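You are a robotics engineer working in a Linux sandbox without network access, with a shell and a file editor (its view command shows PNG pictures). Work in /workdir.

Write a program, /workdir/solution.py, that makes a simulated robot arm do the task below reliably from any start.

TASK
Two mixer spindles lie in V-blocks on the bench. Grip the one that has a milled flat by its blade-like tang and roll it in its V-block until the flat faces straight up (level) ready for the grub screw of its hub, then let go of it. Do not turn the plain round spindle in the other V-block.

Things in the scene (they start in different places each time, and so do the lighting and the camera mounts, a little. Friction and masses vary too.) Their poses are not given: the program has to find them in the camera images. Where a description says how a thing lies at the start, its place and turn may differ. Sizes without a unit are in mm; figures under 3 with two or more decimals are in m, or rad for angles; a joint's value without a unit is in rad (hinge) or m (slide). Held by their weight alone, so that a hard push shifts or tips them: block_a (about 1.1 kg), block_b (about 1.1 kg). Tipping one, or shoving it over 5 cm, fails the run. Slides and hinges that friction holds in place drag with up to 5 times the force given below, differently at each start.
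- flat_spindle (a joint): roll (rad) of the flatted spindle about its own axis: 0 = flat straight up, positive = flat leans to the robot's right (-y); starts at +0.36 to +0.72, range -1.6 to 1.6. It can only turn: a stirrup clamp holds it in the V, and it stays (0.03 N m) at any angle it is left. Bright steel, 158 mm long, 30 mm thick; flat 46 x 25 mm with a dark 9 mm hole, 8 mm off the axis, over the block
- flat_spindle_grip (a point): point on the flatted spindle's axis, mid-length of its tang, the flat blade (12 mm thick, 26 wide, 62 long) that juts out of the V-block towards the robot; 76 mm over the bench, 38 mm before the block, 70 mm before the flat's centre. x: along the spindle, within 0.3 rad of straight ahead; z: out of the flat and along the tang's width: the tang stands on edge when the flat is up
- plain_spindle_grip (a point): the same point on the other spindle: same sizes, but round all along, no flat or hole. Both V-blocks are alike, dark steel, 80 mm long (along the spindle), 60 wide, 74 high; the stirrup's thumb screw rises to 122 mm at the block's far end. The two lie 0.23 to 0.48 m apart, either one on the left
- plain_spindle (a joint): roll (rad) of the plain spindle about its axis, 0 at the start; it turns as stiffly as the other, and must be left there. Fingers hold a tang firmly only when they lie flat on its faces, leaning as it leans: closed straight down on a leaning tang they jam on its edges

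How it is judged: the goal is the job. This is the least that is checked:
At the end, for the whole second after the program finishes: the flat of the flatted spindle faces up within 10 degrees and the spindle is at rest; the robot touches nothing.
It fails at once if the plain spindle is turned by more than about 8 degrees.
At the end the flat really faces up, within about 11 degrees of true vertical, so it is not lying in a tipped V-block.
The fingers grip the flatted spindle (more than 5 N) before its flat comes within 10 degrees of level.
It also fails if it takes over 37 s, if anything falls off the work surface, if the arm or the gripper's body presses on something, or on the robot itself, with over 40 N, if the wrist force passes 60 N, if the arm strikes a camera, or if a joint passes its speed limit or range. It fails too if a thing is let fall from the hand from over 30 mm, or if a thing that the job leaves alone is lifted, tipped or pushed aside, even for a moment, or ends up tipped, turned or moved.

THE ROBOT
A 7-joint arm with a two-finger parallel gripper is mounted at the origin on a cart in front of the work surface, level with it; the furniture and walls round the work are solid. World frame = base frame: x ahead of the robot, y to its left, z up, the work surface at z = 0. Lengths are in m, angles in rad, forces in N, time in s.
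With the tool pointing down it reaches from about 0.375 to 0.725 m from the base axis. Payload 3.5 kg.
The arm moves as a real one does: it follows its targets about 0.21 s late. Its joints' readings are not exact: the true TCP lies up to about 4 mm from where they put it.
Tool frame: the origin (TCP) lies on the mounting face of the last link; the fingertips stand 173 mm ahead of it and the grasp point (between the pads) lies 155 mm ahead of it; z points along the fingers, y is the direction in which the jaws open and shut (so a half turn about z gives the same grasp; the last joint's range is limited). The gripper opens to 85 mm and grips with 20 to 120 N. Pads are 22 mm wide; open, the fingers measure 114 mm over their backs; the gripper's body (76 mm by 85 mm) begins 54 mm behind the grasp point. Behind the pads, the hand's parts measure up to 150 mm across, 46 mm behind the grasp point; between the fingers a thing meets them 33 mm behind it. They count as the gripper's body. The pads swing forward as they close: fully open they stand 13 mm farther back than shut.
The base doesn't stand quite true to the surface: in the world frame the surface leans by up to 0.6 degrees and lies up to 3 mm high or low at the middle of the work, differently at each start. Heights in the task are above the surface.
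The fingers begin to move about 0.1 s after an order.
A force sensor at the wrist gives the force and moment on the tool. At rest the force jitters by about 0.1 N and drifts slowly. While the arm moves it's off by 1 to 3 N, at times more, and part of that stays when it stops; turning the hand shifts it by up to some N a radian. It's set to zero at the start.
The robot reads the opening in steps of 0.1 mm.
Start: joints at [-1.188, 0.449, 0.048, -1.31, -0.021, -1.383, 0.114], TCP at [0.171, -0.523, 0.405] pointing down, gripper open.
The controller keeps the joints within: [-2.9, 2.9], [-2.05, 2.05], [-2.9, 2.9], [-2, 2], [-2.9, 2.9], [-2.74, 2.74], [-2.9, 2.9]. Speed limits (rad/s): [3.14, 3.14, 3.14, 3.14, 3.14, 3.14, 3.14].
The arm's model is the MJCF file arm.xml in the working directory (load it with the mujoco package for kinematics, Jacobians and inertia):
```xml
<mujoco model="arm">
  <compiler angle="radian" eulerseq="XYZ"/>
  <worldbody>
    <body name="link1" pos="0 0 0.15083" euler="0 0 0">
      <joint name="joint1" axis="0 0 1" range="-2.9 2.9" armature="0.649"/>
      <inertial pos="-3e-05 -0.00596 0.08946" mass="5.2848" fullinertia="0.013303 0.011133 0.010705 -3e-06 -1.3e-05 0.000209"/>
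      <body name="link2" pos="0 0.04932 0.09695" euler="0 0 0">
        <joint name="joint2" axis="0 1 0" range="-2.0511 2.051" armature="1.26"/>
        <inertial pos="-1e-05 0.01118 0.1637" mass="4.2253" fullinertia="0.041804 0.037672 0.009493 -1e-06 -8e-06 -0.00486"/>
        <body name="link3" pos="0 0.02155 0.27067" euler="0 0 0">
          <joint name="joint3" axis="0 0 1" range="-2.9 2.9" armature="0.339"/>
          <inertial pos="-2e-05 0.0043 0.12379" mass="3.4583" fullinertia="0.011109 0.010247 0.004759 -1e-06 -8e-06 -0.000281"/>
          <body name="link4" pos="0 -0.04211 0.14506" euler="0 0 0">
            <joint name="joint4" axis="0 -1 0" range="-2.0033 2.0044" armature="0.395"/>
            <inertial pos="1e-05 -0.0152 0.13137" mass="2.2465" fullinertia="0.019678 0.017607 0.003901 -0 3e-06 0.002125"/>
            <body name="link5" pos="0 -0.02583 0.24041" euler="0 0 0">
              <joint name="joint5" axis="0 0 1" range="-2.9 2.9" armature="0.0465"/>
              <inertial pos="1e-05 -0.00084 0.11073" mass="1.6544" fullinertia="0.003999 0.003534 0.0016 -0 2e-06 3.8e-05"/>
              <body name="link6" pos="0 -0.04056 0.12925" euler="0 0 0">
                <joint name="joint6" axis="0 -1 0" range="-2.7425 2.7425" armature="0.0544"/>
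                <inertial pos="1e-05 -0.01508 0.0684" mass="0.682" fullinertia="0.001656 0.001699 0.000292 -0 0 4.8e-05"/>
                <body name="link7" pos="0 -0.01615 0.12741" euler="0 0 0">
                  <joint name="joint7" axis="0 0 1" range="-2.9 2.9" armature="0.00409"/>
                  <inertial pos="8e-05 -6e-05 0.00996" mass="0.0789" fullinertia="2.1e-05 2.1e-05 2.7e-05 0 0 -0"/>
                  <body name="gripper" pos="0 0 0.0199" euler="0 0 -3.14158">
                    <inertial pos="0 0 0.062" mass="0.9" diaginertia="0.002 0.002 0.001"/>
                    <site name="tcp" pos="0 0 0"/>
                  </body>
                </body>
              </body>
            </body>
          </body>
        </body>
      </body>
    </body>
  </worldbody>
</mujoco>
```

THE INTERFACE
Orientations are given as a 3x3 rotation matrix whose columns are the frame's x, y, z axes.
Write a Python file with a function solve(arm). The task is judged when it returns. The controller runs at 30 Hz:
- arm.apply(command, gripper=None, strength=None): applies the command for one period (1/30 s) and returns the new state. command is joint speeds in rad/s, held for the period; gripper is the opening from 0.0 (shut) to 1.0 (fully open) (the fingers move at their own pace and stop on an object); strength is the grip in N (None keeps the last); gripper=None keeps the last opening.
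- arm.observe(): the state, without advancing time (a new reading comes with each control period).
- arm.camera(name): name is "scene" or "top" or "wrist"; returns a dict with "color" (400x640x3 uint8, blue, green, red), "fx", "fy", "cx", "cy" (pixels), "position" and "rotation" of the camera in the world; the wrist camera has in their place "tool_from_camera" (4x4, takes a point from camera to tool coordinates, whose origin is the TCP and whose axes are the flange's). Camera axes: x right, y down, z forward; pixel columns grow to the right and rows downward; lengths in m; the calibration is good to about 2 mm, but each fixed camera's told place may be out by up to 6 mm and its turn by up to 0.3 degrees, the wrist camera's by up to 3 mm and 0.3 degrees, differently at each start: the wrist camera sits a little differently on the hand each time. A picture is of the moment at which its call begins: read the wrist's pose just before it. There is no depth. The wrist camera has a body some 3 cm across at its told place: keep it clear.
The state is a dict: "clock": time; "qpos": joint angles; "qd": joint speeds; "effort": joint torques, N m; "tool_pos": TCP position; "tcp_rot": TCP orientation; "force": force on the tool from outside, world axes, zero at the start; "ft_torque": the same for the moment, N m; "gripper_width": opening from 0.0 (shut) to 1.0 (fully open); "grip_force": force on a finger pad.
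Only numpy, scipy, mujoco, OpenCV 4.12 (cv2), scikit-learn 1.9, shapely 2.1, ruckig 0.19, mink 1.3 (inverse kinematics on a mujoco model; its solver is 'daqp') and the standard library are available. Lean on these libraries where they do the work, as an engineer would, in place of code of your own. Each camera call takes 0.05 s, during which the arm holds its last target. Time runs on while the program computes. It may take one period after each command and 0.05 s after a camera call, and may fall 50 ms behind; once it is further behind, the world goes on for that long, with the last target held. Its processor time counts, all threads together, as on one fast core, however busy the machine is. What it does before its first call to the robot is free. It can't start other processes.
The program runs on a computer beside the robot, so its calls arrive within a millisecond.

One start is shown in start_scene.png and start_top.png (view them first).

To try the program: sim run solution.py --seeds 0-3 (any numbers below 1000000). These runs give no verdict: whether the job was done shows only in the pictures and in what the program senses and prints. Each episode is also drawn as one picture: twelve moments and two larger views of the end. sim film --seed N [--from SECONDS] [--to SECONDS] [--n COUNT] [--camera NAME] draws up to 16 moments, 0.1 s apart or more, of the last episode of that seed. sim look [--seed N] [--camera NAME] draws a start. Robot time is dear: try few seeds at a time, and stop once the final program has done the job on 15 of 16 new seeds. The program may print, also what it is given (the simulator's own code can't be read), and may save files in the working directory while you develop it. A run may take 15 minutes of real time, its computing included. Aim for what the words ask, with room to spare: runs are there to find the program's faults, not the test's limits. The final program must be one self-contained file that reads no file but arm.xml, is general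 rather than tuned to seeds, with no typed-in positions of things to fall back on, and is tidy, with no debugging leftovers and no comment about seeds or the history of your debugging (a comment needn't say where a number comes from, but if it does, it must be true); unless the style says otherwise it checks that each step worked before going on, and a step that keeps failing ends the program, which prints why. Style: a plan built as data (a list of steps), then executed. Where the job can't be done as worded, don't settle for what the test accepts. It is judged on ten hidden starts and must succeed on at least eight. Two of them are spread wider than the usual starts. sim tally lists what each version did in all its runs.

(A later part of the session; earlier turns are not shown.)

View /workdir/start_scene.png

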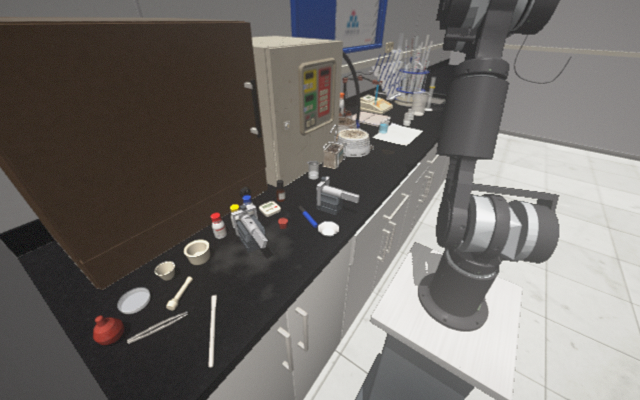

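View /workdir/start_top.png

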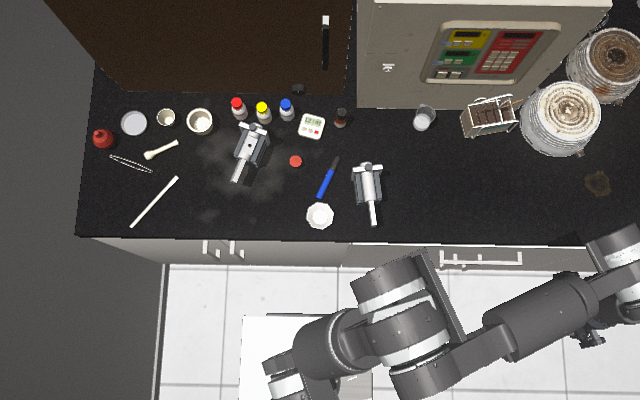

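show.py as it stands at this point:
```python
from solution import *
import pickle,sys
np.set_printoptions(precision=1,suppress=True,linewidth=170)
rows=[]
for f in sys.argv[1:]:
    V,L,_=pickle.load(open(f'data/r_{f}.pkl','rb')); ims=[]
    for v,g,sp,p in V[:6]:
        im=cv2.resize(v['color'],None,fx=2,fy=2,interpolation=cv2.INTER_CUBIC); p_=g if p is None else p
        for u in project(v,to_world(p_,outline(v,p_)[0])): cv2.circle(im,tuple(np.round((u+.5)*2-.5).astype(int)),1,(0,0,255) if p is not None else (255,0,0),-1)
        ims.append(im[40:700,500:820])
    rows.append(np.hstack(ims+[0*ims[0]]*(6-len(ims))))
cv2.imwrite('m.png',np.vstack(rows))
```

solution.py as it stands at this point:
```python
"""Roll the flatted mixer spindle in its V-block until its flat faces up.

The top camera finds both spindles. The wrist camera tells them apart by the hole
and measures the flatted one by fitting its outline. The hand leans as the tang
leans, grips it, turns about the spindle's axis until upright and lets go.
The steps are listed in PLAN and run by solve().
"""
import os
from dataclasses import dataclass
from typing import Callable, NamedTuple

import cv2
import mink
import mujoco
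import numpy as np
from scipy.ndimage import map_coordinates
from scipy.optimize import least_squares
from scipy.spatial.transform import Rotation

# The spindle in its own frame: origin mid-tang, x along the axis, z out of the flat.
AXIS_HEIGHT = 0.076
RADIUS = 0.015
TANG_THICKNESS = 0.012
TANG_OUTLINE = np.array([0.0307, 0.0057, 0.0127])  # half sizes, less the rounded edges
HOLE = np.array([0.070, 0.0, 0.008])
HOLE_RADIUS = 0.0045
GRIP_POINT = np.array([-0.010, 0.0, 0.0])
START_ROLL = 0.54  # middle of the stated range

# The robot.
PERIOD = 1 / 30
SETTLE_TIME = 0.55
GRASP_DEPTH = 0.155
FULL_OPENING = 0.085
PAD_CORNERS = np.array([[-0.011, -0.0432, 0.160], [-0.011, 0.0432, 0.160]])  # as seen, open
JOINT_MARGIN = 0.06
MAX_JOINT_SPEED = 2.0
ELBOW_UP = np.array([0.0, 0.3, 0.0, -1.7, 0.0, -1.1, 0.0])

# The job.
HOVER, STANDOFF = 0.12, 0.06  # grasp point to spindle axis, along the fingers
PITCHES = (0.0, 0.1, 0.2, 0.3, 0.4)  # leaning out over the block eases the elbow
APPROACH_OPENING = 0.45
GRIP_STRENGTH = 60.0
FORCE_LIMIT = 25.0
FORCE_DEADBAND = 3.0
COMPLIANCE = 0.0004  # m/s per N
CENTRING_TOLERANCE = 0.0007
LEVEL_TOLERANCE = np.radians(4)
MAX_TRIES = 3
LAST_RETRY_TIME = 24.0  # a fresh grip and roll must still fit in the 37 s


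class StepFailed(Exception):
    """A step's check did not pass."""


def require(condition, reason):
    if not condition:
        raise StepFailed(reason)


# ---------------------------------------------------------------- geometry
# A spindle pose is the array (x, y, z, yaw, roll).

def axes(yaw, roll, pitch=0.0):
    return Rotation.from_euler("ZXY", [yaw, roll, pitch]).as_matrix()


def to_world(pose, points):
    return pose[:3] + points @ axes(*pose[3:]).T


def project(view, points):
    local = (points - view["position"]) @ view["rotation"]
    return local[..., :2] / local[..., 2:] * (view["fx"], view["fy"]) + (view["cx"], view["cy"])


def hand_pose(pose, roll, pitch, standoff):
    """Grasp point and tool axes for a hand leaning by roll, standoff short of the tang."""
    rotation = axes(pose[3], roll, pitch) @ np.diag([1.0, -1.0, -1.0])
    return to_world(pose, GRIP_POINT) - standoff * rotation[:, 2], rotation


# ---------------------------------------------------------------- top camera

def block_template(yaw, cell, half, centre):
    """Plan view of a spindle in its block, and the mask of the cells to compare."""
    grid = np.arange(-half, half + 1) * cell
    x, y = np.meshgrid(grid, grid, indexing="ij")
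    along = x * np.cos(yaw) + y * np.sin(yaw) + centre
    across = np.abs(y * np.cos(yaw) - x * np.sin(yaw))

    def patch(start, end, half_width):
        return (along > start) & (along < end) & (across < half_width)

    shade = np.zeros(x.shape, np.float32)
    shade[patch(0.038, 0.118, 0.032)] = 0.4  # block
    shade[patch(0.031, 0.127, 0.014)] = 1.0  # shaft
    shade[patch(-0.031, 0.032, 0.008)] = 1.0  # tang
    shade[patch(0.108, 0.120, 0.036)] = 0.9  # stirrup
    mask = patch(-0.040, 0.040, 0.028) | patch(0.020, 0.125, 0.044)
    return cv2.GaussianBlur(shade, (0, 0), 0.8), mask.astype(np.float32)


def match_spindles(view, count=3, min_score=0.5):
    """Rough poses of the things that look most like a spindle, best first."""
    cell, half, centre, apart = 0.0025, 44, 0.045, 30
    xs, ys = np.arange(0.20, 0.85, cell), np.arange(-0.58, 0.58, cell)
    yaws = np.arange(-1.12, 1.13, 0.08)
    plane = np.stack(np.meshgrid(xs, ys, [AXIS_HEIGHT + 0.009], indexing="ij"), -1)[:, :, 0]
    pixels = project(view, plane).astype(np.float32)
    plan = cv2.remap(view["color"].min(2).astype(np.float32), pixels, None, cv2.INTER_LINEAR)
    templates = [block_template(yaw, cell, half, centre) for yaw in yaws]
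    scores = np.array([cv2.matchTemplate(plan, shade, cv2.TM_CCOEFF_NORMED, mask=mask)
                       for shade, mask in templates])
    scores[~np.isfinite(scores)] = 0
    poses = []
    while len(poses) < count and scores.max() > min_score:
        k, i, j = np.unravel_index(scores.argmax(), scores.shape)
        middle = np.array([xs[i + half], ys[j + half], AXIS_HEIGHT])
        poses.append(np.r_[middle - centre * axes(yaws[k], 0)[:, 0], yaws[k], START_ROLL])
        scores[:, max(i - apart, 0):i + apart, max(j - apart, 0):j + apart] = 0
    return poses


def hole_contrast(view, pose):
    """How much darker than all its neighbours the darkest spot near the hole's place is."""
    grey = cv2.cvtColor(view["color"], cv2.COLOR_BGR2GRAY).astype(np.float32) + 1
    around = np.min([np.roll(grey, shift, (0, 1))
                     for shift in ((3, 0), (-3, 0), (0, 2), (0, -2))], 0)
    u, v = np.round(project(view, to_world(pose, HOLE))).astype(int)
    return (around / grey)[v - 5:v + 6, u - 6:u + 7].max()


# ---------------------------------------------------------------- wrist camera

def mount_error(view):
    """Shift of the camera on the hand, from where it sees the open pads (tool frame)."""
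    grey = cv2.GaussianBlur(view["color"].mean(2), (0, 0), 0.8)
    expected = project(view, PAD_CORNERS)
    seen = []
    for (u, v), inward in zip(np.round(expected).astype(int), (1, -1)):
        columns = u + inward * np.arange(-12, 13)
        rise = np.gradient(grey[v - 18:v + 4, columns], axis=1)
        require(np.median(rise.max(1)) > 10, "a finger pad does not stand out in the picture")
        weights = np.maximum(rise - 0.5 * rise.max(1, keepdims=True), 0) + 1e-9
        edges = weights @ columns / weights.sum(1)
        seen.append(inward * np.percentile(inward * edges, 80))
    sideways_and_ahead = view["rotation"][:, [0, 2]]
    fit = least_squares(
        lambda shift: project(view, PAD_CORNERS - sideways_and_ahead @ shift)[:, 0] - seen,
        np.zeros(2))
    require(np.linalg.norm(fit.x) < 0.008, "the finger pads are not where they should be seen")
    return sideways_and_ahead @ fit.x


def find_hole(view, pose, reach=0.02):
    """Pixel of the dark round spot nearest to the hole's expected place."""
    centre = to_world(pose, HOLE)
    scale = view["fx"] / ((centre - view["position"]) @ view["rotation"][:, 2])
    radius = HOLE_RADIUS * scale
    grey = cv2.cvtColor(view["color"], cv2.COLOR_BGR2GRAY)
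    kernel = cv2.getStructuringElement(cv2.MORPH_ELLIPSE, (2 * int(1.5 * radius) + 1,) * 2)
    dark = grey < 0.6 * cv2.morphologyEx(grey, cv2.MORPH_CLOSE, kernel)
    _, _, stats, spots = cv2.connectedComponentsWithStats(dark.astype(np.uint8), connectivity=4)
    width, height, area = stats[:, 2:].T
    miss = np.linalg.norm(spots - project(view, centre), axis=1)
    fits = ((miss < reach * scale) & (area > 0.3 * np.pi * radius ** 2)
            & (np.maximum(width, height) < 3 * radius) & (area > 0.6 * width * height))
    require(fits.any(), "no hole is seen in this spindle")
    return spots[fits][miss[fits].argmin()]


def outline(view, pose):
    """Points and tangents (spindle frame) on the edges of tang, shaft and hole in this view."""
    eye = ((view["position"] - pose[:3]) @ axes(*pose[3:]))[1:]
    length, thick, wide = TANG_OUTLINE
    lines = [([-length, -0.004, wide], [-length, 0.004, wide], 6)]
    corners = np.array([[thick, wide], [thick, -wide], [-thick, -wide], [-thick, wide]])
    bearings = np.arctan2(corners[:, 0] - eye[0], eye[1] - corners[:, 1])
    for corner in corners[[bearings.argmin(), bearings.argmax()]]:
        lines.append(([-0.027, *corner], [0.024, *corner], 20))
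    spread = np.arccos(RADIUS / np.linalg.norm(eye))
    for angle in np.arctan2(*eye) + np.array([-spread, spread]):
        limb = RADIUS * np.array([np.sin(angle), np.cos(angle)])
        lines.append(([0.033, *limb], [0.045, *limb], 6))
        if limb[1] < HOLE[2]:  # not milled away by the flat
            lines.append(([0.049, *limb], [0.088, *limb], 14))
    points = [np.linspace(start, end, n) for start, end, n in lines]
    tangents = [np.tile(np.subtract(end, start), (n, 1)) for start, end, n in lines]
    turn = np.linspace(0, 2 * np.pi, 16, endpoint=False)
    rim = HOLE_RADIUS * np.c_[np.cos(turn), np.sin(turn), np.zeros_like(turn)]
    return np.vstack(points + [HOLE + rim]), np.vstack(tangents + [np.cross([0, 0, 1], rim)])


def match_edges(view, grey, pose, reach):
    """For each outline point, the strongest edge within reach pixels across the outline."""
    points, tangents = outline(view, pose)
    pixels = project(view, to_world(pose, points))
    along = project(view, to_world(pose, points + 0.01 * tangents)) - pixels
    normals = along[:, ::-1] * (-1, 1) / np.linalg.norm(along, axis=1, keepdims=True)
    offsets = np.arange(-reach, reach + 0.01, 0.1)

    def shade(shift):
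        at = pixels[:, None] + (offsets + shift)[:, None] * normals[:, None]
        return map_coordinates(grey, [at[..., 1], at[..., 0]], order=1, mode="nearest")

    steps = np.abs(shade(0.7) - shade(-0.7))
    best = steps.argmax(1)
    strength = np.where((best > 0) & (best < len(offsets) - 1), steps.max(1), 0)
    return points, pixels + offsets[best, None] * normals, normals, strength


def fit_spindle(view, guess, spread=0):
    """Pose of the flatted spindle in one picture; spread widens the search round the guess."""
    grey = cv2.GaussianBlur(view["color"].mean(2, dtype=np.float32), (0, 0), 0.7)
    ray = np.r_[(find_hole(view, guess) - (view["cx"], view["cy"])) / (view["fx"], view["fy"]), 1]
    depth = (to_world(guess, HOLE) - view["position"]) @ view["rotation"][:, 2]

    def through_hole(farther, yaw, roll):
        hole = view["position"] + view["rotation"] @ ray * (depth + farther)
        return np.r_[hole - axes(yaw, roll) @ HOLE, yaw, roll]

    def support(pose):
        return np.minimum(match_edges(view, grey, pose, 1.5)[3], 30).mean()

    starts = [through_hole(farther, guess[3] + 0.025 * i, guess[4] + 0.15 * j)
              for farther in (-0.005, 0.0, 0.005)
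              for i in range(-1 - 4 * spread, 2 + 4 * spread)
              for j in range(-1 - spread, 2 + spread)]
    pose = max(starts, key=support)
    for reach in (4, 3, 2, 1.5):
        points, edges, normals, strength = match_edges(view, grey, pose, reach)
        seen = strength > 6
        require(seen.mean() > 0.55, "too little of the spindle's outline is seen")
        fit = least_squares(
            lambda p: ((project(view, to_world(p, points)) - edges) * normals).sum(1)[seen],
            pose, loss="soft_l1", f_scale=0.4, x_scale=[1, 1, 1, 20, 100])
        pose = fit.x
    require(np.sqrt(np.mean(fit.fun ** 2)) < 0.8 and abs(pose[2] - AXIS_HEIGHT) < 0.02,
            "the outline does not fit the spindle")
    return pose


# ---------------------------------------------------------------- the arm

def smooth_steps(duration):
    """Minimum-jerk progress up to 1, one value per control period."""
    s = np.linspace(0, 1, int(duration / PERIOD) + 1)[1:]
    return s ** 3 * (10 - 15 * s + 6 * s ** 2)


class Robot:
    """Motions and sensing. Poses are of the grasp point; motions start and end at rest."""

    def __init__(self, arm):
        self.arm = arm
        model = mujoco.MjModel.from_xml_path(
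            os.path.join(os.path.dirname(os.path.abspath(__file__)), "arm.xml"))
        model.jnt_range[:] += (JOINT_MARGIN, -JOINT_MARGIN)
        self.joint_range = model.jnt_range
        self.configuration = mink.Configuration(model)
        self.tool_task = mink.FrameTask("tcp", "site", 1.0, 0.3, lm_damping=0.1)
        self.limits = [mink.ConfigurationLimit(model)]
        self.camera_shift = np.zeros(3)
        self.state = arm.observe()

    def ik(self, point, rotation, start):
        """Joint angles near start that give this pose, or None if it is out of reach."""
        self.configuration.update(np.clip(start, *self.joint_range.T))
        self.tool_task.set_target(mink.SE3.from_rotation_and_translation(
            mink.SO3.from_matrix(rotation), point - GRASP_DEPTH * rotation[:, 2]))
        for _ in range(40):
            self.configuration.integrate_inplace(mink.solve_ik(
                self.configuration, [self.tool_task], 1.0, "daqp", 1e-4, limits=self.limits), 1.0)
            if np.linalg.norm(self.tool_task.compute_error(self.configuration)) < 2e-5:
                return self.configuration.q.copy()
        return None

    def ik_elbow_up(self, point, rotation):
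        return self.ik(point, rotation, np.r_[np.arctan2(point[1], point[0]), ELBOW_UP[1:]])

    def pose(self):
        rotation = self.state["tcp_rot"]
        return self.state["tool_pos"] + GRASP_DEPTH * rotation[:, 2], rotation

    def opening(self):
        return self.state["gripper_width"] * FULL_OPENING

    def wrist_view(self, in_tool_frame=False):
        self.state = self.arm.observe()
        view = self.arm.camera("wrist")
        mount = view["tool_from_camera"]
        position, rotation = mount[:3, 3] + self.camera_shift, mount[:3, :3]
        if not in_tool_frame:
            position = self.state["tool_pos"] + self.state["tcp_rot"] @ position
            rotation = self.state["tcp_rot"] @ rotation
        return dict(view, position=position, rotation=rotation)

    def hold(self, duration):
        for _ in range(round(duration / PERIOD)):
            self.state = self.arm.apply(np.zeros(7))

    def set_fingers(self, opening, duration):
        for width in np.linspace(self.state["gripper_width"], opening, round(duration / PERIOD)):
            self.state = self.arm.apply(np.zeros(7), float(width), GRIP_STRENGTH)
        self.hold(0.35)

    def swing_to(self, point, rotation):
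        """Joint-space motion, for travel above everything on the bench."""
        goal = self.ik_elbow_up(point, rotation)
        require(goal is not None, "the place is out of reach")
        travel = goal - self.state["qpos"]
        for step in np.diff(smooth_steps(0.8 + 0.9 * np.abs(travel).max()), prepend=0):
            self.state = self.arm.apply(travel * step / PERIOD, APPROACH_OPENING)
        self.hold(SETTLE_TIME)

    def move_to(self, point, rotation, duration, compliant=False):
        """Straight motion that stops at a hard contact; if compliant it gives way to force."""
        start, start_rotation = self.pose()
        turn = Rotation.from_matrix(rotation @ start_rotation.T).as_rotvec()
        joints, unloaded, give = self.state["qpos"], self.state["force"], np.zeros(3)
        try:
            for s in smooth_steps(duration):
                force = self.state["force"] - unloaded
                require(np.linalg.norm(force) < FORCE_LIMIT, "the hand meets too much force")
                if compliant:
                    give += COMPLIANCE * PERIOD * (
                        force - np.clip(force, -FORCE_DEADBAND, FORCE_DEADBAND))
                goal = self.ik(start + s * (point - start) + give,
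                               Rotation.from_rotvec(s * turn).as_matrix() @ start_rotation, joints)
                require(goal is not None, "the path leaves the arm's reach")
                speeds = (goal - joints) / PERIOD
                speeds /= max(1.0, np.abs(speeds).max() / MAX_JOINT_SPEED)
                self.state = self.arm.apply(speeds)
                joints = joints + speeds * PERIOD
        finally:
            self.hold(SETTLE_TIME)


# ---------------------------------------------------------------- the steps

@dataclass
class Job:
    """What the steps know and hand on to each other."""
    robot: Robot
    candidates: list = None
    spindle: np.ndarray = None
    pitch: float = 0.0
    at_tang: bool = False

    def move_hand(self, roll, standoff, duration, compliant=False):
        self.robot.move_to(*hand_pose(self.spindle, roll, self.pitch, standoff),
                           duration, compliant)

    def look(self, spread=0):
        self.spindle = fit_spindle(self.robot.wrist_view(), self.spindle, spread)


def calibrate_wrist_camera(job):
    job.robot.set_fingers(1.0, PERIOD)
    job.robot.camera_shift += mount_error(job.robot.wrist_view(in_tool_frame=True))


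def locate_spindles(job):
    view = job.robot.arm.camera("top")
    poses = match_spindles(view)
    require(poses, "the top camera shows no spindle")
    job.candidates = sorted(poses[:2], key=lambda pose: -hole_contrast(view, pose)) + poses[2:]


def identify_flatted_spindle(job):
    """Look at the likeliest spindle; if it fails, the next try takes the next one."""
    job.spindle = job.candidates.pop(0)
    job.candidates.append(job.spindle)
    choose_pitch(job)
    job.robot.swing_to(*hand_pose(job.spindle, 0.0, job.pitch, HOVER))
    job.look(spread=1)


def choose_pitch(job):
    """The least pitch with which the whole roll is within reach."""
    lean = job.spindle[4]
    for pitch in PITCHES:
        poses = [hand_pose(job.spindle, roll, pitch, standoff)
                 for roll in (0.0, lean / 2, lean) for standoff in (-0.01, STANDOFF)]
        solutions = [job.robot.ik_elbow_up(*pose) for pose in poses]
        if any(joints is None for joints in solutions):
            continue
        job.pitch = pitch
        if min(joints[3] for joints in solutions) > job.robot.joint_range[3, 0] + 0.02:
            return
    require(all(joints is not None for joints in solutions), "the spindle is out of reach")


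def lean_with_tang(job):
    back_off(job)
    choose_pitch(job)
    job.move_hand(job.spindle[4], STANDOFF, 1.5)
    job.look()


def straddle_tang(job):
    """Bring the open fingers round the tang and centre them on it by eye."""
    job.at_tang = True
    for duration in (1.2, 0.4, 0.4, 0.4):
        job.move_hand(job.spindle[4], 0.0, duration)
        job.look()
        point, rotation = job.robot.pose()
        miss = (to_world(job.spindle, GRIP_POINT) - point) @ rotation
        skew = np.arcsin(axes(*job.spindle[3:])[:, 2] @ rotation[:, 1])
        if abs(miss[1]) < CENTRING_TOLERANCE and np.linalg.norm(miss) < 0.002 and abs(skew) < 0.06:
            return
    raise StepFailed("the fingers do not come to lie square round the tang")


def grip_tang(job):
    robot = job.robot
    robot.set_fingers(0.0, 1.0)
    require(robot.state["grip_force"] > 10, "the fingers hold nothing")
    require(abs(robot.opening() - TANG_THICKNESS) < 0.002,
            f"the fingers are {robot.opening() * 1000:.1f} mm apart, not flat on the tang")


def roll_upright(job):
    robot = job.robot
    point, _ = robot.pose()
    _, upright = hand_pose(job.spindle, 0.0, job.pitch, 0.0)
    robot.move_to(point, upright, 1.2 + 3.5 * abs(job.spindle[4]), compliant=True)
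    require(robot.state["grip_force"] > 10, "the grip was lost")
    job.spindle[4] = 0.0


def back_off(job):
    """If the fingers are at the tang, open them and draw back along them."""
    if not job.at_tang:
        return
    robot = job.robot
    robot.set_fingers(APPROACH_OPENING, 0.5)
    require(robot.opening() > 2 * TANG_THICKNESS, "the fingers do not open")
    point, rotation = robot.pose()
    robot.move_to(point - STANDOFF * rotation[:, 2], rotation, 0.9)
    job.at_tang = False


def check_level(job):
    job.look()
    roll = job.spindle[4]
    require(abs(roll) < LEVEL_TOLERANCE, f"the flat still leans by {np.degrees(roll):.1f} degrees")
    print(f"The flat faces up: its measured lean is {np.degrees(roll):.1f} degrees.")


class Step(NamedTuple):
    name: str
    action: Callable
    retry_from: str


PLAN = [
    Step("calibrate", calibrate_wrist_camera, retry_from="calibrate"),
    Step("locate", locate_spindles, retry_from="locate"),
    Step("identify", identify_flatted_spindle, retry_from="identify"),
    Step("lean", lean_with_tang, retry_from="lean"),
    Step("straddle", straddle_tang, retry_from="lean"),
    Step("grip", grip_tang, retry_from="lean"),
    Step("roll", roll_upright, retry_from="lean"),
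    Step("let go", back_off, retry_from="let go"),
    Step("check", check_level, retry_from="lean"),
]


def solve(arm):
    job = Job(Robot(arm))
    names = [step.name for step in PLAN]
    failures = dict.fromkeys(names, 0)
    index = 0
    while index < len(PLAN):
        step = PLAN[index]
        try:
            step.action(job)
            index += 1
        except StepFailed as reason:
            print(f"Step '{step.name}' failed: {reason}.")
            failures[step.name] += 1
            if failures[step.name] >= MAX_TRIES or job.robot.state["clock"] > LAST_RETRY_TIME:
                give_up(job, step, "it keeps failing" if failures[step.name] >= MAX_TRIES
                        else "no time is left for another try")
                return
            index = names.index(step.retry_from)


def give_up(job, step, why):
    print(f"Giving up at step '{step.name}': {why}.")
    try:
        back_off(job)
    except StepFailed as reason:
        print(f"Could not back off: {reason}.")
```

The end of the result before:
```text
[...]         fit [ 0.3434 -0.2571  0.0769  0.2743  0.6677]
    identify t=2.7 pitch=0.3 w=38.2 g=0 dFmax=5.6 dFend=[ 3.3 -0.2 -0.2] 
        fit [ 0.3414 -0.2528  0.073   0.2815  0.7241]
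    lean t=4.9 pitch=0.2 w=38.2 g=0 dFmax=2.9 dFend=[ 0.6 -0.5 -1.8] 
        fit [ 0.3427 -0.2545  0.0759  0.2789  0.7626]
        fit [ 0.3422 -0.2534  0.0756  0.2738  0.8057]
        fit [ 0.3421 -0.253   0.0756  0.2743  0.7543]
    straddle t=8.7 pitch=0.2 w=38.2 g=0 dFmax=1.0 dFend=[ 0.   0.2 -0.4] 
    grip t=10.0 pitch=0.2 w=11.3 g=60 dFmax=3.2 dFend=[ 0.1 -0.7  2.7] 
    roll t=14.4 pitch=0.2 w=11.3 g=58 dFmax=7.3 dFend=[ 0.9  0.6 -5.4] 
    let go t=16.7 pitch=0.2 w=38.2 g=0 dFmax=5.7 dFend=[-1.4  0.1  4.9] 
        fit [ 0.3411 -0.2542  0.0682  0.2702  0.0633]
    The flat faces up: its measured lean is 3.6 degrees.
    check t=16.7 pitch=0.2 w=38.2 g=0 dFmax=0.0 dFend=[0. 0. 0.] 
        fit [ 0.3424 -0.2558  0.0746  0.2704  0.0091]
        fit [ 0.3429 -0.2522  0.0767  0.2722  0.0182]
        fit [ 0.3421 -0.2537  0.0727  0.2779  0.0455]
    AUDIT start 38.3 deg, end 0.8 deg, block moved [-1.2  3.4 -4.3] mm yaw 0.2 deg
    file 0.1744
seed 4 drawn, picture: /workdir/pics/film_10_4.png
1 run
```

```bash
cd /workdir; python3 show.py 0.1401 0.1602 0.1281; python3 -c "
import pickle
V,L,_=pickle.load(open('data/r_0.1401.pkl','rb'));print([v[1] for v in V])
V,L,_=pickle.load(open('data/r_0.1602.pkl','rb'));print(V[0][1])
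import cv2,numpy as np
cv2.imwrite('z.png',np.vstack([np.hstack([cv2.resize(cv2.imread(f'tops/{s}.png')[110:270,170:470],None,fx=3,fy=3) for s in r]) for r in ((13,60),)]))"
```

View /workdir/m.png

View /workdir/z.png

```text
[array([ 0.37557477, -0.18533068,  0.076     , -0.16      ,  0.54      ]), array([4.0000000e-01, 2.2250000e-01, 7.6000000e-02, 8.8817842e-16,
       5.4000000e-01]), array([ 0.58508523, -0.25671994,  0.076     , -0.48      ,  0.54      ])]
[ 0.47878979 -0.26930338  0.076      -0.24        0.54      ]
```

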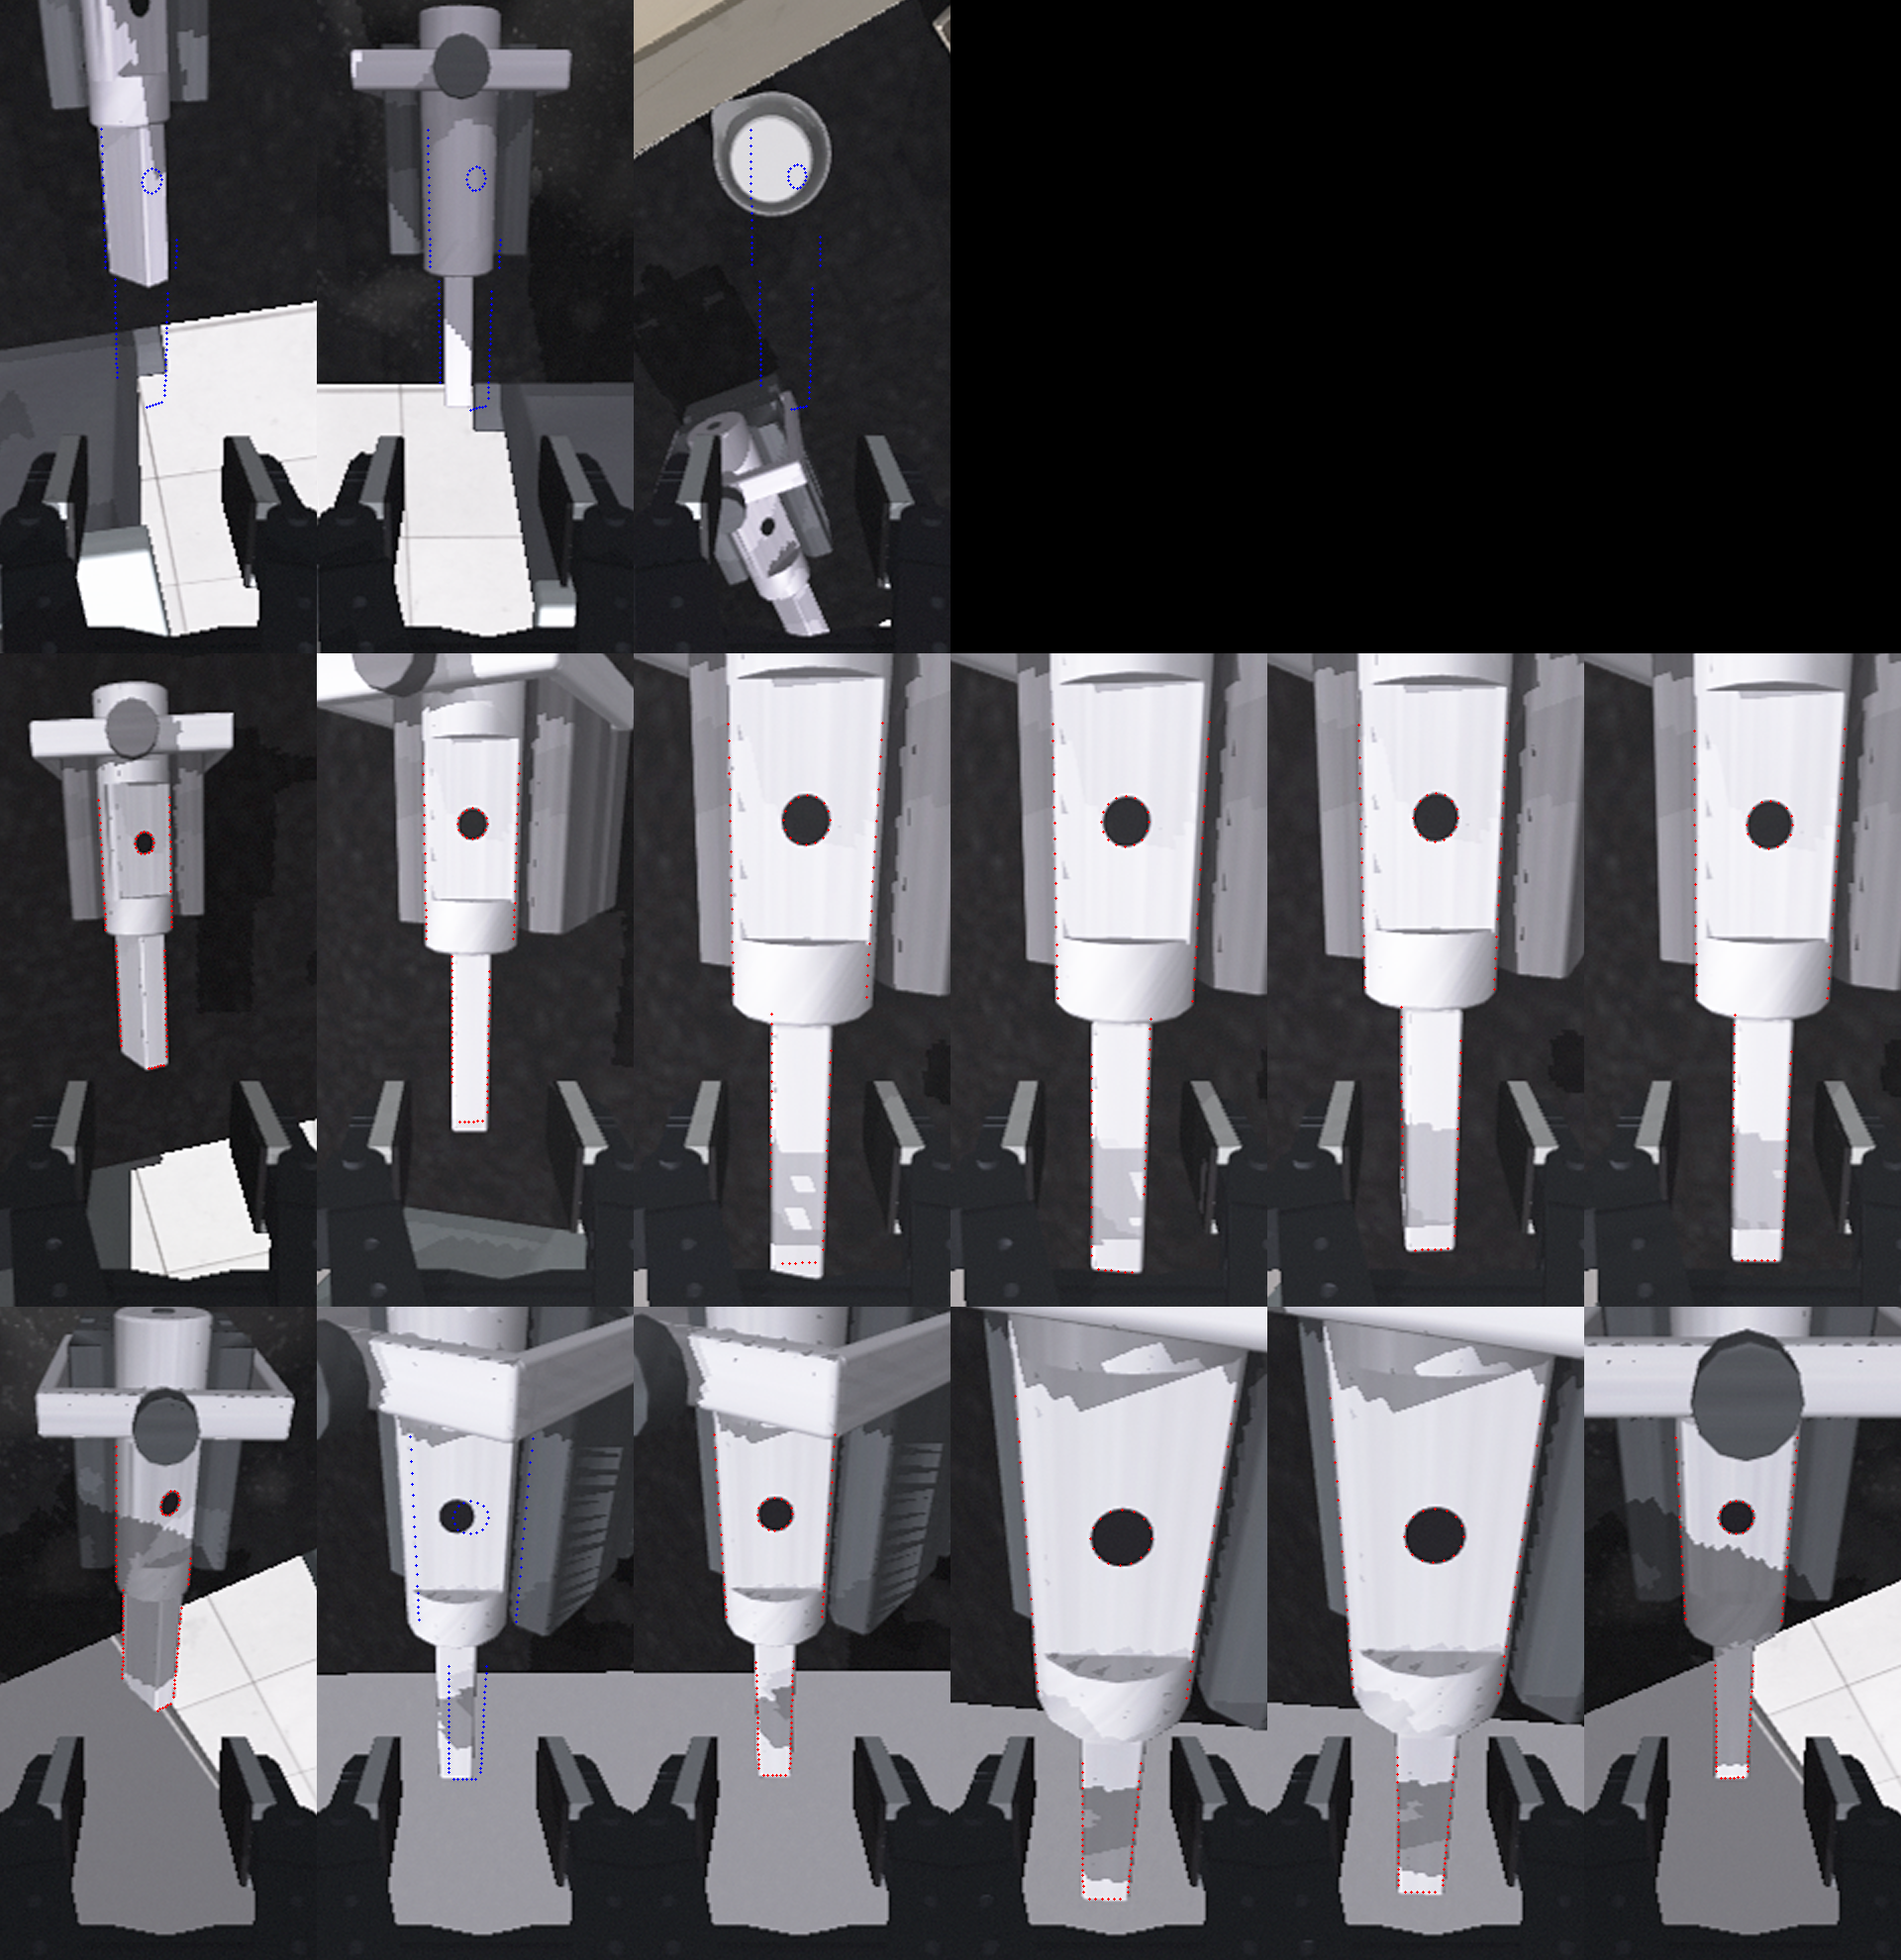

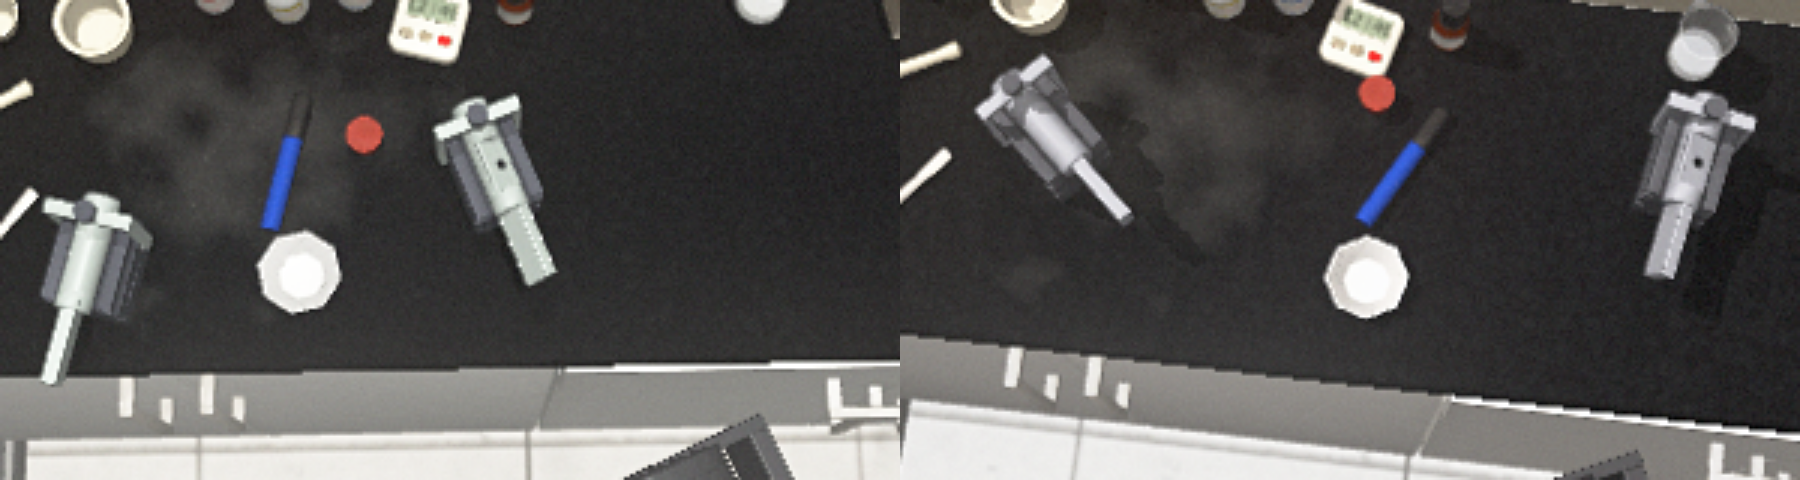

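```bash
cd /workdir; cp solution.py v1.py; python3 - <<'E'
s=open('solution.py').read()
def rep(a,b):
    global s
    assert s.count(a)==1,a
    s=s.replace(a,b)
def between(a,b,new):
    global s
    i=s.index(a); j=s.index(b,i); s=s[:i]+new+s[j:]
rep("GRIP_POINT = np.array([-0.010","GRIP_POINT = np.array([-0.014")
rep('''    plan = cv2.remap(view["color"].min(2).astype(np.float32), pixels, None, cv2.INTER_LINEAR)
''','''    shade = np.log(np.clip(view["color"].min(2), 30, 160).astype(np.float32))  # softens shadows
    plan = cv2.remap(shade, pixels, None, cv2.INTER_LINEAR)
''')
rep('''cv2.matchTemplate(plan, shade, cv2.TM_CCOEFF_NORMED, mask=mask)
                       for shade, mask in''','''cv2.matchTemplate(plan, template, cv2.TM_CCOEFF_NORMED, mask=mask)
                       for template, mask in''')
rep("= 0.4  # block","= 0.6  # block")
rep("[v - 5:v + 6, u - 6:u + 7]","[v - 8:v + 8, u - 6:u + 7]")
between("def find_hole","def outline",'''def find_holes(view, pose, reach):
    """Pixels of the dark round spots within reach of the hole's expected place, nearest first."""
    centre = to_world(pose, HOLE)
    scale = view["fx"] / ((centre - view["position"]) @ view["rotation"][:, 2])
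    radius = HOLE_RADIUS * scale
    grey = cv2.cvtColor(view["color"], cv2.COLOR_BGR2GRAY)
    kernel = cv2.getStructuringElement(cv2.MORPH_ELLIPSE, (2 * int(1.5 * radius) + 1,) * 2)
    dark = grey < 0.6 * cv2.morphologyEx(grey, cv2.MORPH_CLOSE, kernel)
    _, _, stats, spots = cv2.connectedComponentsWithStats(dark.astype(np.uint8), connectivity=4)
    width, height, area = stats[:, 2:].T
    miss = np.linalg.norm(spots - project(view, centre), axis=1)
    fits = ((miss < reach * scale) & (area > 0.3 * np.pi * radius ** 2)
            & (np.maximum(width, height) < 3 * radius) & (area > 0.6 * width * height))
    return spots[fits][miss[fits].argsort()]


''')
rep("0.004, wide], 6)","0.004, wide], 12)")
rep("[0.024, *corner]","[0.020, *corner]")
between("def fit_spindle","# ---------------------------------------------------------------- the arm",'''def edge_support(view, grey, pose, slack):
    """Share of the outline that has a clear edge within about slack pixels."""
    points, edges, _, strength = match_edges(view, grey, pose, 2 * slack)
    miss = np.linalg.norm(edges - project(view, to_world(pose, points)), axis=1)
    return np.mean(np.minimum(strength / 15, 1) * np.exp(-0.5 * (miss / slack) ** 2))


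def refine_pose(view, grey, pose, free):
    """Pull the outline on to the nearest edges, changing the first `free` numbers of the pose."""
    for reach in (2.5, 1.5):
        points, edges, normals, strength = match_edges(view, grey, pose, reach)

        def misses(numbers):
            pixels = project(view, to_world(np.r_[numbers, pose[free:]], points))
            return ((pixels - edges) * normals).sum(1) * (strength > 6)

        fit = least_squares(misses, pose[:free], loss="soft_l1", f_scale=0.4,
                            x_scale=[1, 1, 1, 20, 100][:free], max_nfev=6)
        pose = np.r_[fit.x, pose[free:]]
    return pose


def fit_spindle(view, guess, search):
    """Pose of the flatted spindle in one picture, searched for round the guess."""
    grey = cv2.GaussianBlur(view["color"].mean(2, dtype=np.float32), (0, 0), 0.7)
    depth = (to_world(guess, HOLE) - view["position"]) @ view["rotation"][:, 2]
    turns = [guess[3:] + (yaw, roll) for yaw in search.yaws for roll in search.rolls]
    free = 5 if len(search.rolls) > 1 else 4
    spots = find_holes(view, guess, search.reach)[:3]
    require(len(spots), "no hole is seen in this spindle")
    for spot in spots:
        ray = view["rotation"] @ np.r_[
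            (spot - (view["cx"], view["cy"])) / (view["fx"], view["fy"]), 1]
        hole_depth = depth
        if search is WIDE:
            hole_depth *= 1
        poses = []
        for farther in search.depths:
            hole = view["position"] + ray * (hole_depth + farther)
            starts = [np.r_[hole - axes(*turn) @ HOLE, turn] for turn in turns]
            start = max(starts, key=lambda pose: edge_support(view, grey, pose, 1.2))
            poses.append(refine_pose(view, grey, start, free))
        support = [edge_support(view, grey, pose, 0.7) for pose in poses]
        pose = poses[np.argmax(support)]
        if max(support) > MIN_SUPPORT and abs(pose[2] - AXIS_HEIGHT) < 0.02:
            return pose
    raise StepFailed("the outline does not fit the spindle")


''')
between("    depth = (to_world(guess, HOLE)","    turns =","    hole_height = to_world(guess, HOLE)[2]\n")
between("        hole_depth = depth","        poses = []","        depth = (hole_height - view[\"position\"][2]) / ray[2]\n")
rep("(hole_depth + farther)","(depth + farther)")
rep('''class StepFailed''','''class Search(NamedTuple):
    """How far from a guess the wrist camera looks: for the hole, then over these offsets."""
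    reach: float
    depths: np.ndarray
    yaws: np.ndarray
    rolls: np.ndarray


# The roll shows well only from the side, so the head-on search leaves it as it is.
WIDE = Search(0.08, np.linspace(-0.012, 0.012, 7), np.linspace(-0.18, 0.18, 13),
              np.linspace(-0.3, 0.3, 5))
SIDE_ON = Search(0.02, np.linspace(-0.009, 0.009, 7), np.linspace(-0.04, 0.04, 5),
                 np.linspace(-0.3, 0.3, 7))
HEAD_ON = Search(0.02, np.linspace(-0.008, 0.008, 9), np.linspace(-0.03, 0.03, 7), np.zeros(1))
MIN_SUPPORT = 0.45


class StepFailed''')
open('solution.py','w').write(s)
E
cat > bench.py <<'E'
import solution as S
from solution import *
import pickle,glob,time,vis
np.set_printoptions(precision=4,suppress=True,linewidth=170)
rng=np.random.default_rng(0)
def sup(v,p): return edge_support(v,cv2.GaussianBlur(v["color"].mean(2,dtype=np.float32),(0,0),0.7),p,.7)
for f in sorted(glob.glob('data/r_*')):
    V,L,_=pickle.load(open(f,'rb')); print(f); cur=None
    for k,(v,g,sp,p) in enumerate(V):
        hr=np.arctan2(-v['rotation'][2,0],np.hypot(*v['rotation'][:2,0]))
        wide=(sp==1) if isinstance(sp,int) else sp[0]>.05
        g=g.copy()
        if not wide and abs(g[4])>.25 and cur is not None: g[4]=cur[4]
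        se=WIDE if wide else SIDE_ON if abs(hr-g[4])>.25 else HEAD_ON
        R=[]; t=time.process_time()
        for i in range(4):
            try: R.append(fit_spindle(v,g+(i>0)*rng.normal(size=5)*[.002,.002,.002,.01,.05*(se is not HEAD_ON)],se))
            except StepFailed as e: err=e
        t=(time.process_time()-t)/4
        if not R: print('  ',err,t); continue
        if wide: cur=R[0]
        print('  ','W' if wide else 'S' if se is SIDE_ON else 'H','%.2f'%hr,len(R),R[0],np.ptp(R,axis=0),'sup %.2f t %.2f'%(sup(v,R[0]),t))
E
python3 bench.py
cat > topb.py <<'E'
from solution import *
import pickle,glob,v1
cam=pickle.load(open(sorted(glob.glob('data/p_*'))[0],'rb'))[0]
for s in range(110):
    cam['color']=cv2.imread(f'tops/{s}.png'); P=match_spindles(cam); O=v1.match_spindles(cam); h=[hole_contrast(cam,p) for p in P[:2]]
    d=[min(O[:2],key=lambda o:np.linalg.norm(o[:2]-p[:2]))-p for p in P[:2]]
    if np.abs(d)[:,:2].max()>.01 or np.abs(d)[:,3].max()>.1 or max(h)<2*min(h): print(s,np.round(d,3)[:,[0,1,3]].tolist(),np.round(h,1))
E
python3 topb.py
```

```text
data/r_0.1281.pkl
   W 0.00 4 [ 0.3772  0.2216  0.0744 -0.5002  0.6704] [0.0002 0.     0.0002 0.0009 0.003 ] sup 0.89 t 0.38
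   H 0.67 4 [ 0.379   0.2239  0.0767 -0.5017  0.6704] [0.     0.0001 0.0001 0.0008 0.    ] sup 0.70 t 0.12
   H 0.67 4 [ 0.3788  0.2247  0.076  -0.5018  0.6704] [0.0001 0.0002 0.0002 0.0018 0.    ] sup 0.70 t 0.12
   H 0.68 4 [ 0.3787  0.2245  0.0761 -0.5008  0.6704] [0.0001 0.0003 0.0003 0.002  0.    ] sup 0.62 t 0.13
   H 0.67 4 [ 0.3786  0.2241  0.0764 -0.4993  0.6704] [0.0001 0.0005 0.0004 0.0038 0.    ] sup 0.62 t 0.12
   H 0.00 4 [ 0.3783  0.2243  0.0743 -0.4923  0.    ] [0.     0.     0.0001 0.0002 0.    ] sup 0.78 t 0.12
   S -0.40 4 [ 0.3782  0.2226  0.0753 -0.4952 -0.0092] [0.0005 0.0002 0.0008 0.0005 0.0077] sup 0.81 t 0.24
   S 0.40 4 [ 0.3795  0.2259  0.0751 -0.4919 -0.0085] [0.     0.     0.     0.0002 0.0009] sup 0.88 t 0.24
   H 0.00 4 [ 0.3782  0.2245  0.0737 -0.4914 -0.0047] [0.0001 0.     0.0001 0.0006 0.    ] sup 0.79 t 0.12
data/r_0.1401.pkl
   W -0.00 4 [ 0.4334 -0.1921  0.0726 -0.1119  0.7288] [0.     0.     0.0001 0.0006 0.0066] sup 0.93 t 0.39
   no hole is seen in this spindle 0.009095546500000218
   no hole is seen in this spindle 0.008918922750000391
data/r_0.1523.pkl
   W -0.00 4 [ 0.4026  0.1384  0.0695 -0.7718  0.4357] [0.0001 0.0001 0.0002 0.0006 0.0025] sup 0.95 t 0.38
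   H 0.43 4 [ 0.4047  0.1391  0.0715 -0.7776  0.4357] [0.     0.0001 0.0001 0.0001 0.    ] sup 0.79 t 0.12
   H 0.41 4 [ 0.4046  0.1387  0.0715 -0.7719  0.4357] [0.     0.     0.     0.0001 0.    ] sup 0.72 t 0.12
   H -0.00 4 [ 0.4035  0.1383  0.0706 -0.7751  0.    ] [0.     0.     0.     0.0001 0.    ] sup 0.91 t 0.11
data/r_0.1602.pkl
   W -0.01 4 [ 0.4737 -0.2675  0.0712 -0.204   0.4915] [0.     0.     0.0001 0.0001 0.0008] sup 0.97 t 0.39
   H 0.49 4 [ 0.4748 -0.2658  0.073  -0.203   0.4915] [0.     0.     0.     0.0005 0.    ] sup 0.75 t 0.11
   H 0.54 4 [ 0.4748 -0.2663  0.0738 -0.2035  0.4915] [0.     0.     0.     0.0003 0.    ] sup 0.72 t 0.11
   H 0.58 4 [ 0.4748 -0.2663  0.0742 -0.203   0.4915] [0. 0. 0. 0. 0.] sup 0.84 t 0.12
   H 0.44 4 [ 0.4745 -0.2666  0.0734 -0.1988  0.4915] [0.     0.     0.     0.0001 0.    ] sup 0.74 t 0.12
   H 0.50 4 [ 0.4747 -0.2665  0.0739 -0.2027  0.4915] [0.     0.     0.     0.0002 0.    ] sup 0.78 t 0.12
   H 0.50 4 [ 0.4748 -0.266   0.0734 -0.2062  0.4915] [0.     0.     0.     0.0001 0.    ] sup 0.76 t 0.12
   H 0.53 4 [ 0.4747 -0.2665  0.0741 -0.2047  0.4915] [0.     0.     0.     0.0009 0.    ] sup 0.75 t 0.12
   H 0.55 4 [ 0.4747 -0.2665  0.0741 -0.2018  0.4915] [0.     0.     0.     0.0004 0.    ] sup 0.83 t 0.12
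   H 0.40 4 [ 0.4745 -0.2667  0.0736 -0.2004  0.4915] [0.     0.     0.     0.0001 0.    ] sup 0.91 t 0.12
   H 0.41 4 [ 0.4745 -0.2665  0.0728 -0.1996  0.4915] [0.0001 0.0001 0.0004 0.0005 0.    ] sup 0.74 t 0.12
   H 0.51 4 [ 0.4747 -0.2659  0.0733 -0.2035  0.4915] [0.     0.     0.     0.0006 0.    ] sup 0.74 t 0.11
   H 0.53 4 [ 0.4747 -0.2665  0.074  -0.2026  0.4915] [0.     0.     0.     0.0007 0.    ] sup 0.81 t 0.12
   H 0.38 4 [ 0.4746 -0.2666  0.0728 -0.201   0.4915] [0.     0.     0.     0.0001 0.    ] sup 0.86 t 0.12
   H 0.50 4 [ 0.4747 -0.2665  0.0739 -0.2053  0.4915] [0.     0.     0.     0.0009 0.    ] sup 0.71 t 0.12
   H 0.53 4 [ 0.4748 -0.2664  0.0741 -0.2045  0.4915] [0.     0.     0.     0.0001 0.    ] sup 0.71 t 0.12
   H 0.00 4 [ 0.4747 -0.266   0.072  -0.2011  0.    ] [0.     0.     0.0001 0.0008 0.    ] sup 0.77 t 0.11
   S -0.40 4 [ 0.4739 -0.2678  0.0715 -0.2005  0.0038] [0.0001 0.0001 0.0001 0.0003 0.001 ] sup 0.94 t 0.24
data/r_0.1645.pkl
   W -0.00 4 [ 0.452   0.0825  0.0752 -0.0606  0.7578] [0.     0.     0.0001 0.     0.0012] sup 0.96 t 0.39
   H 0.75 4 [ 0.4533  0.0845  0.0786 -0.072   0.7578] [0.     0.0001 0.0001 0.0022 0.    ] sup 0.73 t 0.11
   H 0.73 4 [ 0.4533  0.0837  0.0779 -0.0631  0.7578] [0.0001 0.     0.0001 0.0041 0.    ] sup 0.78 t 0.13
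   H 0.00 4 [ 0.4526  0.0841  0.0764 -0.0585  0.    ] [0.0002 0.0001 0.0002 0.0028 0.    ] sup 0.61 t 0.11
data/r_0.1744.pkl
   W -0.01 4 [ 0.3434 -0.2571  0.0772  0.2743  0.6649] [0.     0.     0.     0.     0.0014] sup 0.92 t 0.37
   H 0.67 4 [ 0.3439 -0.2564  0.0783  0.2733  0.6649] [0.     0.     0.     0.0001 0.    ] sup 0.71 t 0.12
   H 0.72 4 [ 0.3452 -0.2585  0.0803  0.2781  0.6649] [0.001  0.0015 0.0021 0.0038 0.    ] sup 0.74 t 0.11
   H 0.76 4 [ 0.3451 -0.2583  0.0803  0.2763  0.6649] [0.0002 0.0003 0.0004 0.0001 0.    ] sup 0.69 t 0.11
   H 0.81 4 [ 0.3439 -0.2565  0.0784  0.2807  0.6649] [0.     0.     0.     0.0001 0.    ] sup 0.74 t 0.11
   H 0.00 4 [ 0.3428 -0.2533  0.0765  0.2677  0.    ] [0.0001 0.0001 0.0004 0.0015 0.    ] sup 0.62 t 0.11
   S -0.40 4 [ 0.3425 -0.2556  0.0749  0.27    0.0055] [0.     0.     0.0001 0.0015 0.0066] sup 0.81 t 0.22
   S 0.40 4 [ 0.343  -0.2522  0.077   0.2716  0.02  ] [0.     0.     0.0001 0.0001 0.002 ] sup 0.83 t 0.23
   H 0.00 4 [ 0.3422 -0.2535  0.073   0.2746  0.0182] [0.     0.     0.0001 0.0002 0.    ] sup 0.74 t 0.11
7 [[0.003, 0.0, 0.0], [0.01, -0.015, 0.08]] [ 1.4 11.8]
8 [[0.0, 0.0, 0.0], [0.018, 0.005, 0.0]] [1.2 9.6]
14 [[0.0, 0.0, 0.0], [0.015, 0.0, 0.0]] [ 1.1 21.3]
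17 [[0.015, -0.002, 0.0], [0.0, -0.002, 0.0]] [1.1 5.3]
18 [[0.0, 0.0, 0.0], [-0.139, 0.125, 0.24]] [10.8  2.1]
20 [[0.02, -0.002, 0.0], [0.003, 0.0, 0.0]] [12.5  1.2]
32 [[0.0, 0.0, 0.0], [0.018, 0.0, 0.0]] [ 1.3 18.2]
40 [[0.0, 0.0, 0.0], [0.015, -0.01, 0.0]] [1.9 6.7]
47 [[0.0, 0.0, 0.0], [0.017, 0.0, 0.0]] [11.9  1.2]
51 [[0.015, -0.007, 0.0], [0.0, 0.0, 0.0]] [10.4  1.6]
58 [[0.003, -0.003, 0.08], [0.015, -0.012, 0.0]] [1.5 5.4]
59 [[0.0, 0.0, 0.0], [0.015, -0.01, 0.0]] [ 1.4 85.5]
61 [[0.0, 0.0, 0.0], [0.018, 0.002, 0.0]] [ 2.2 34.8]
74 [[0.018, -0.007, 0.0], [0.015, 0.002, 0.0]] [30.6  1.1]
79 [[0.018, 0.005, 0.0], [0.0, -0.002, 0.0]] [1.3 6.4]
94 [[0.0, 0.0, 0.0], [-0.039, 0.011, -0.08]] [ 1.1 16.4]
95 [[0.015, 0.005, 0.0], [0.005, -0.006, 0.08]] [1.6 7. ]
```

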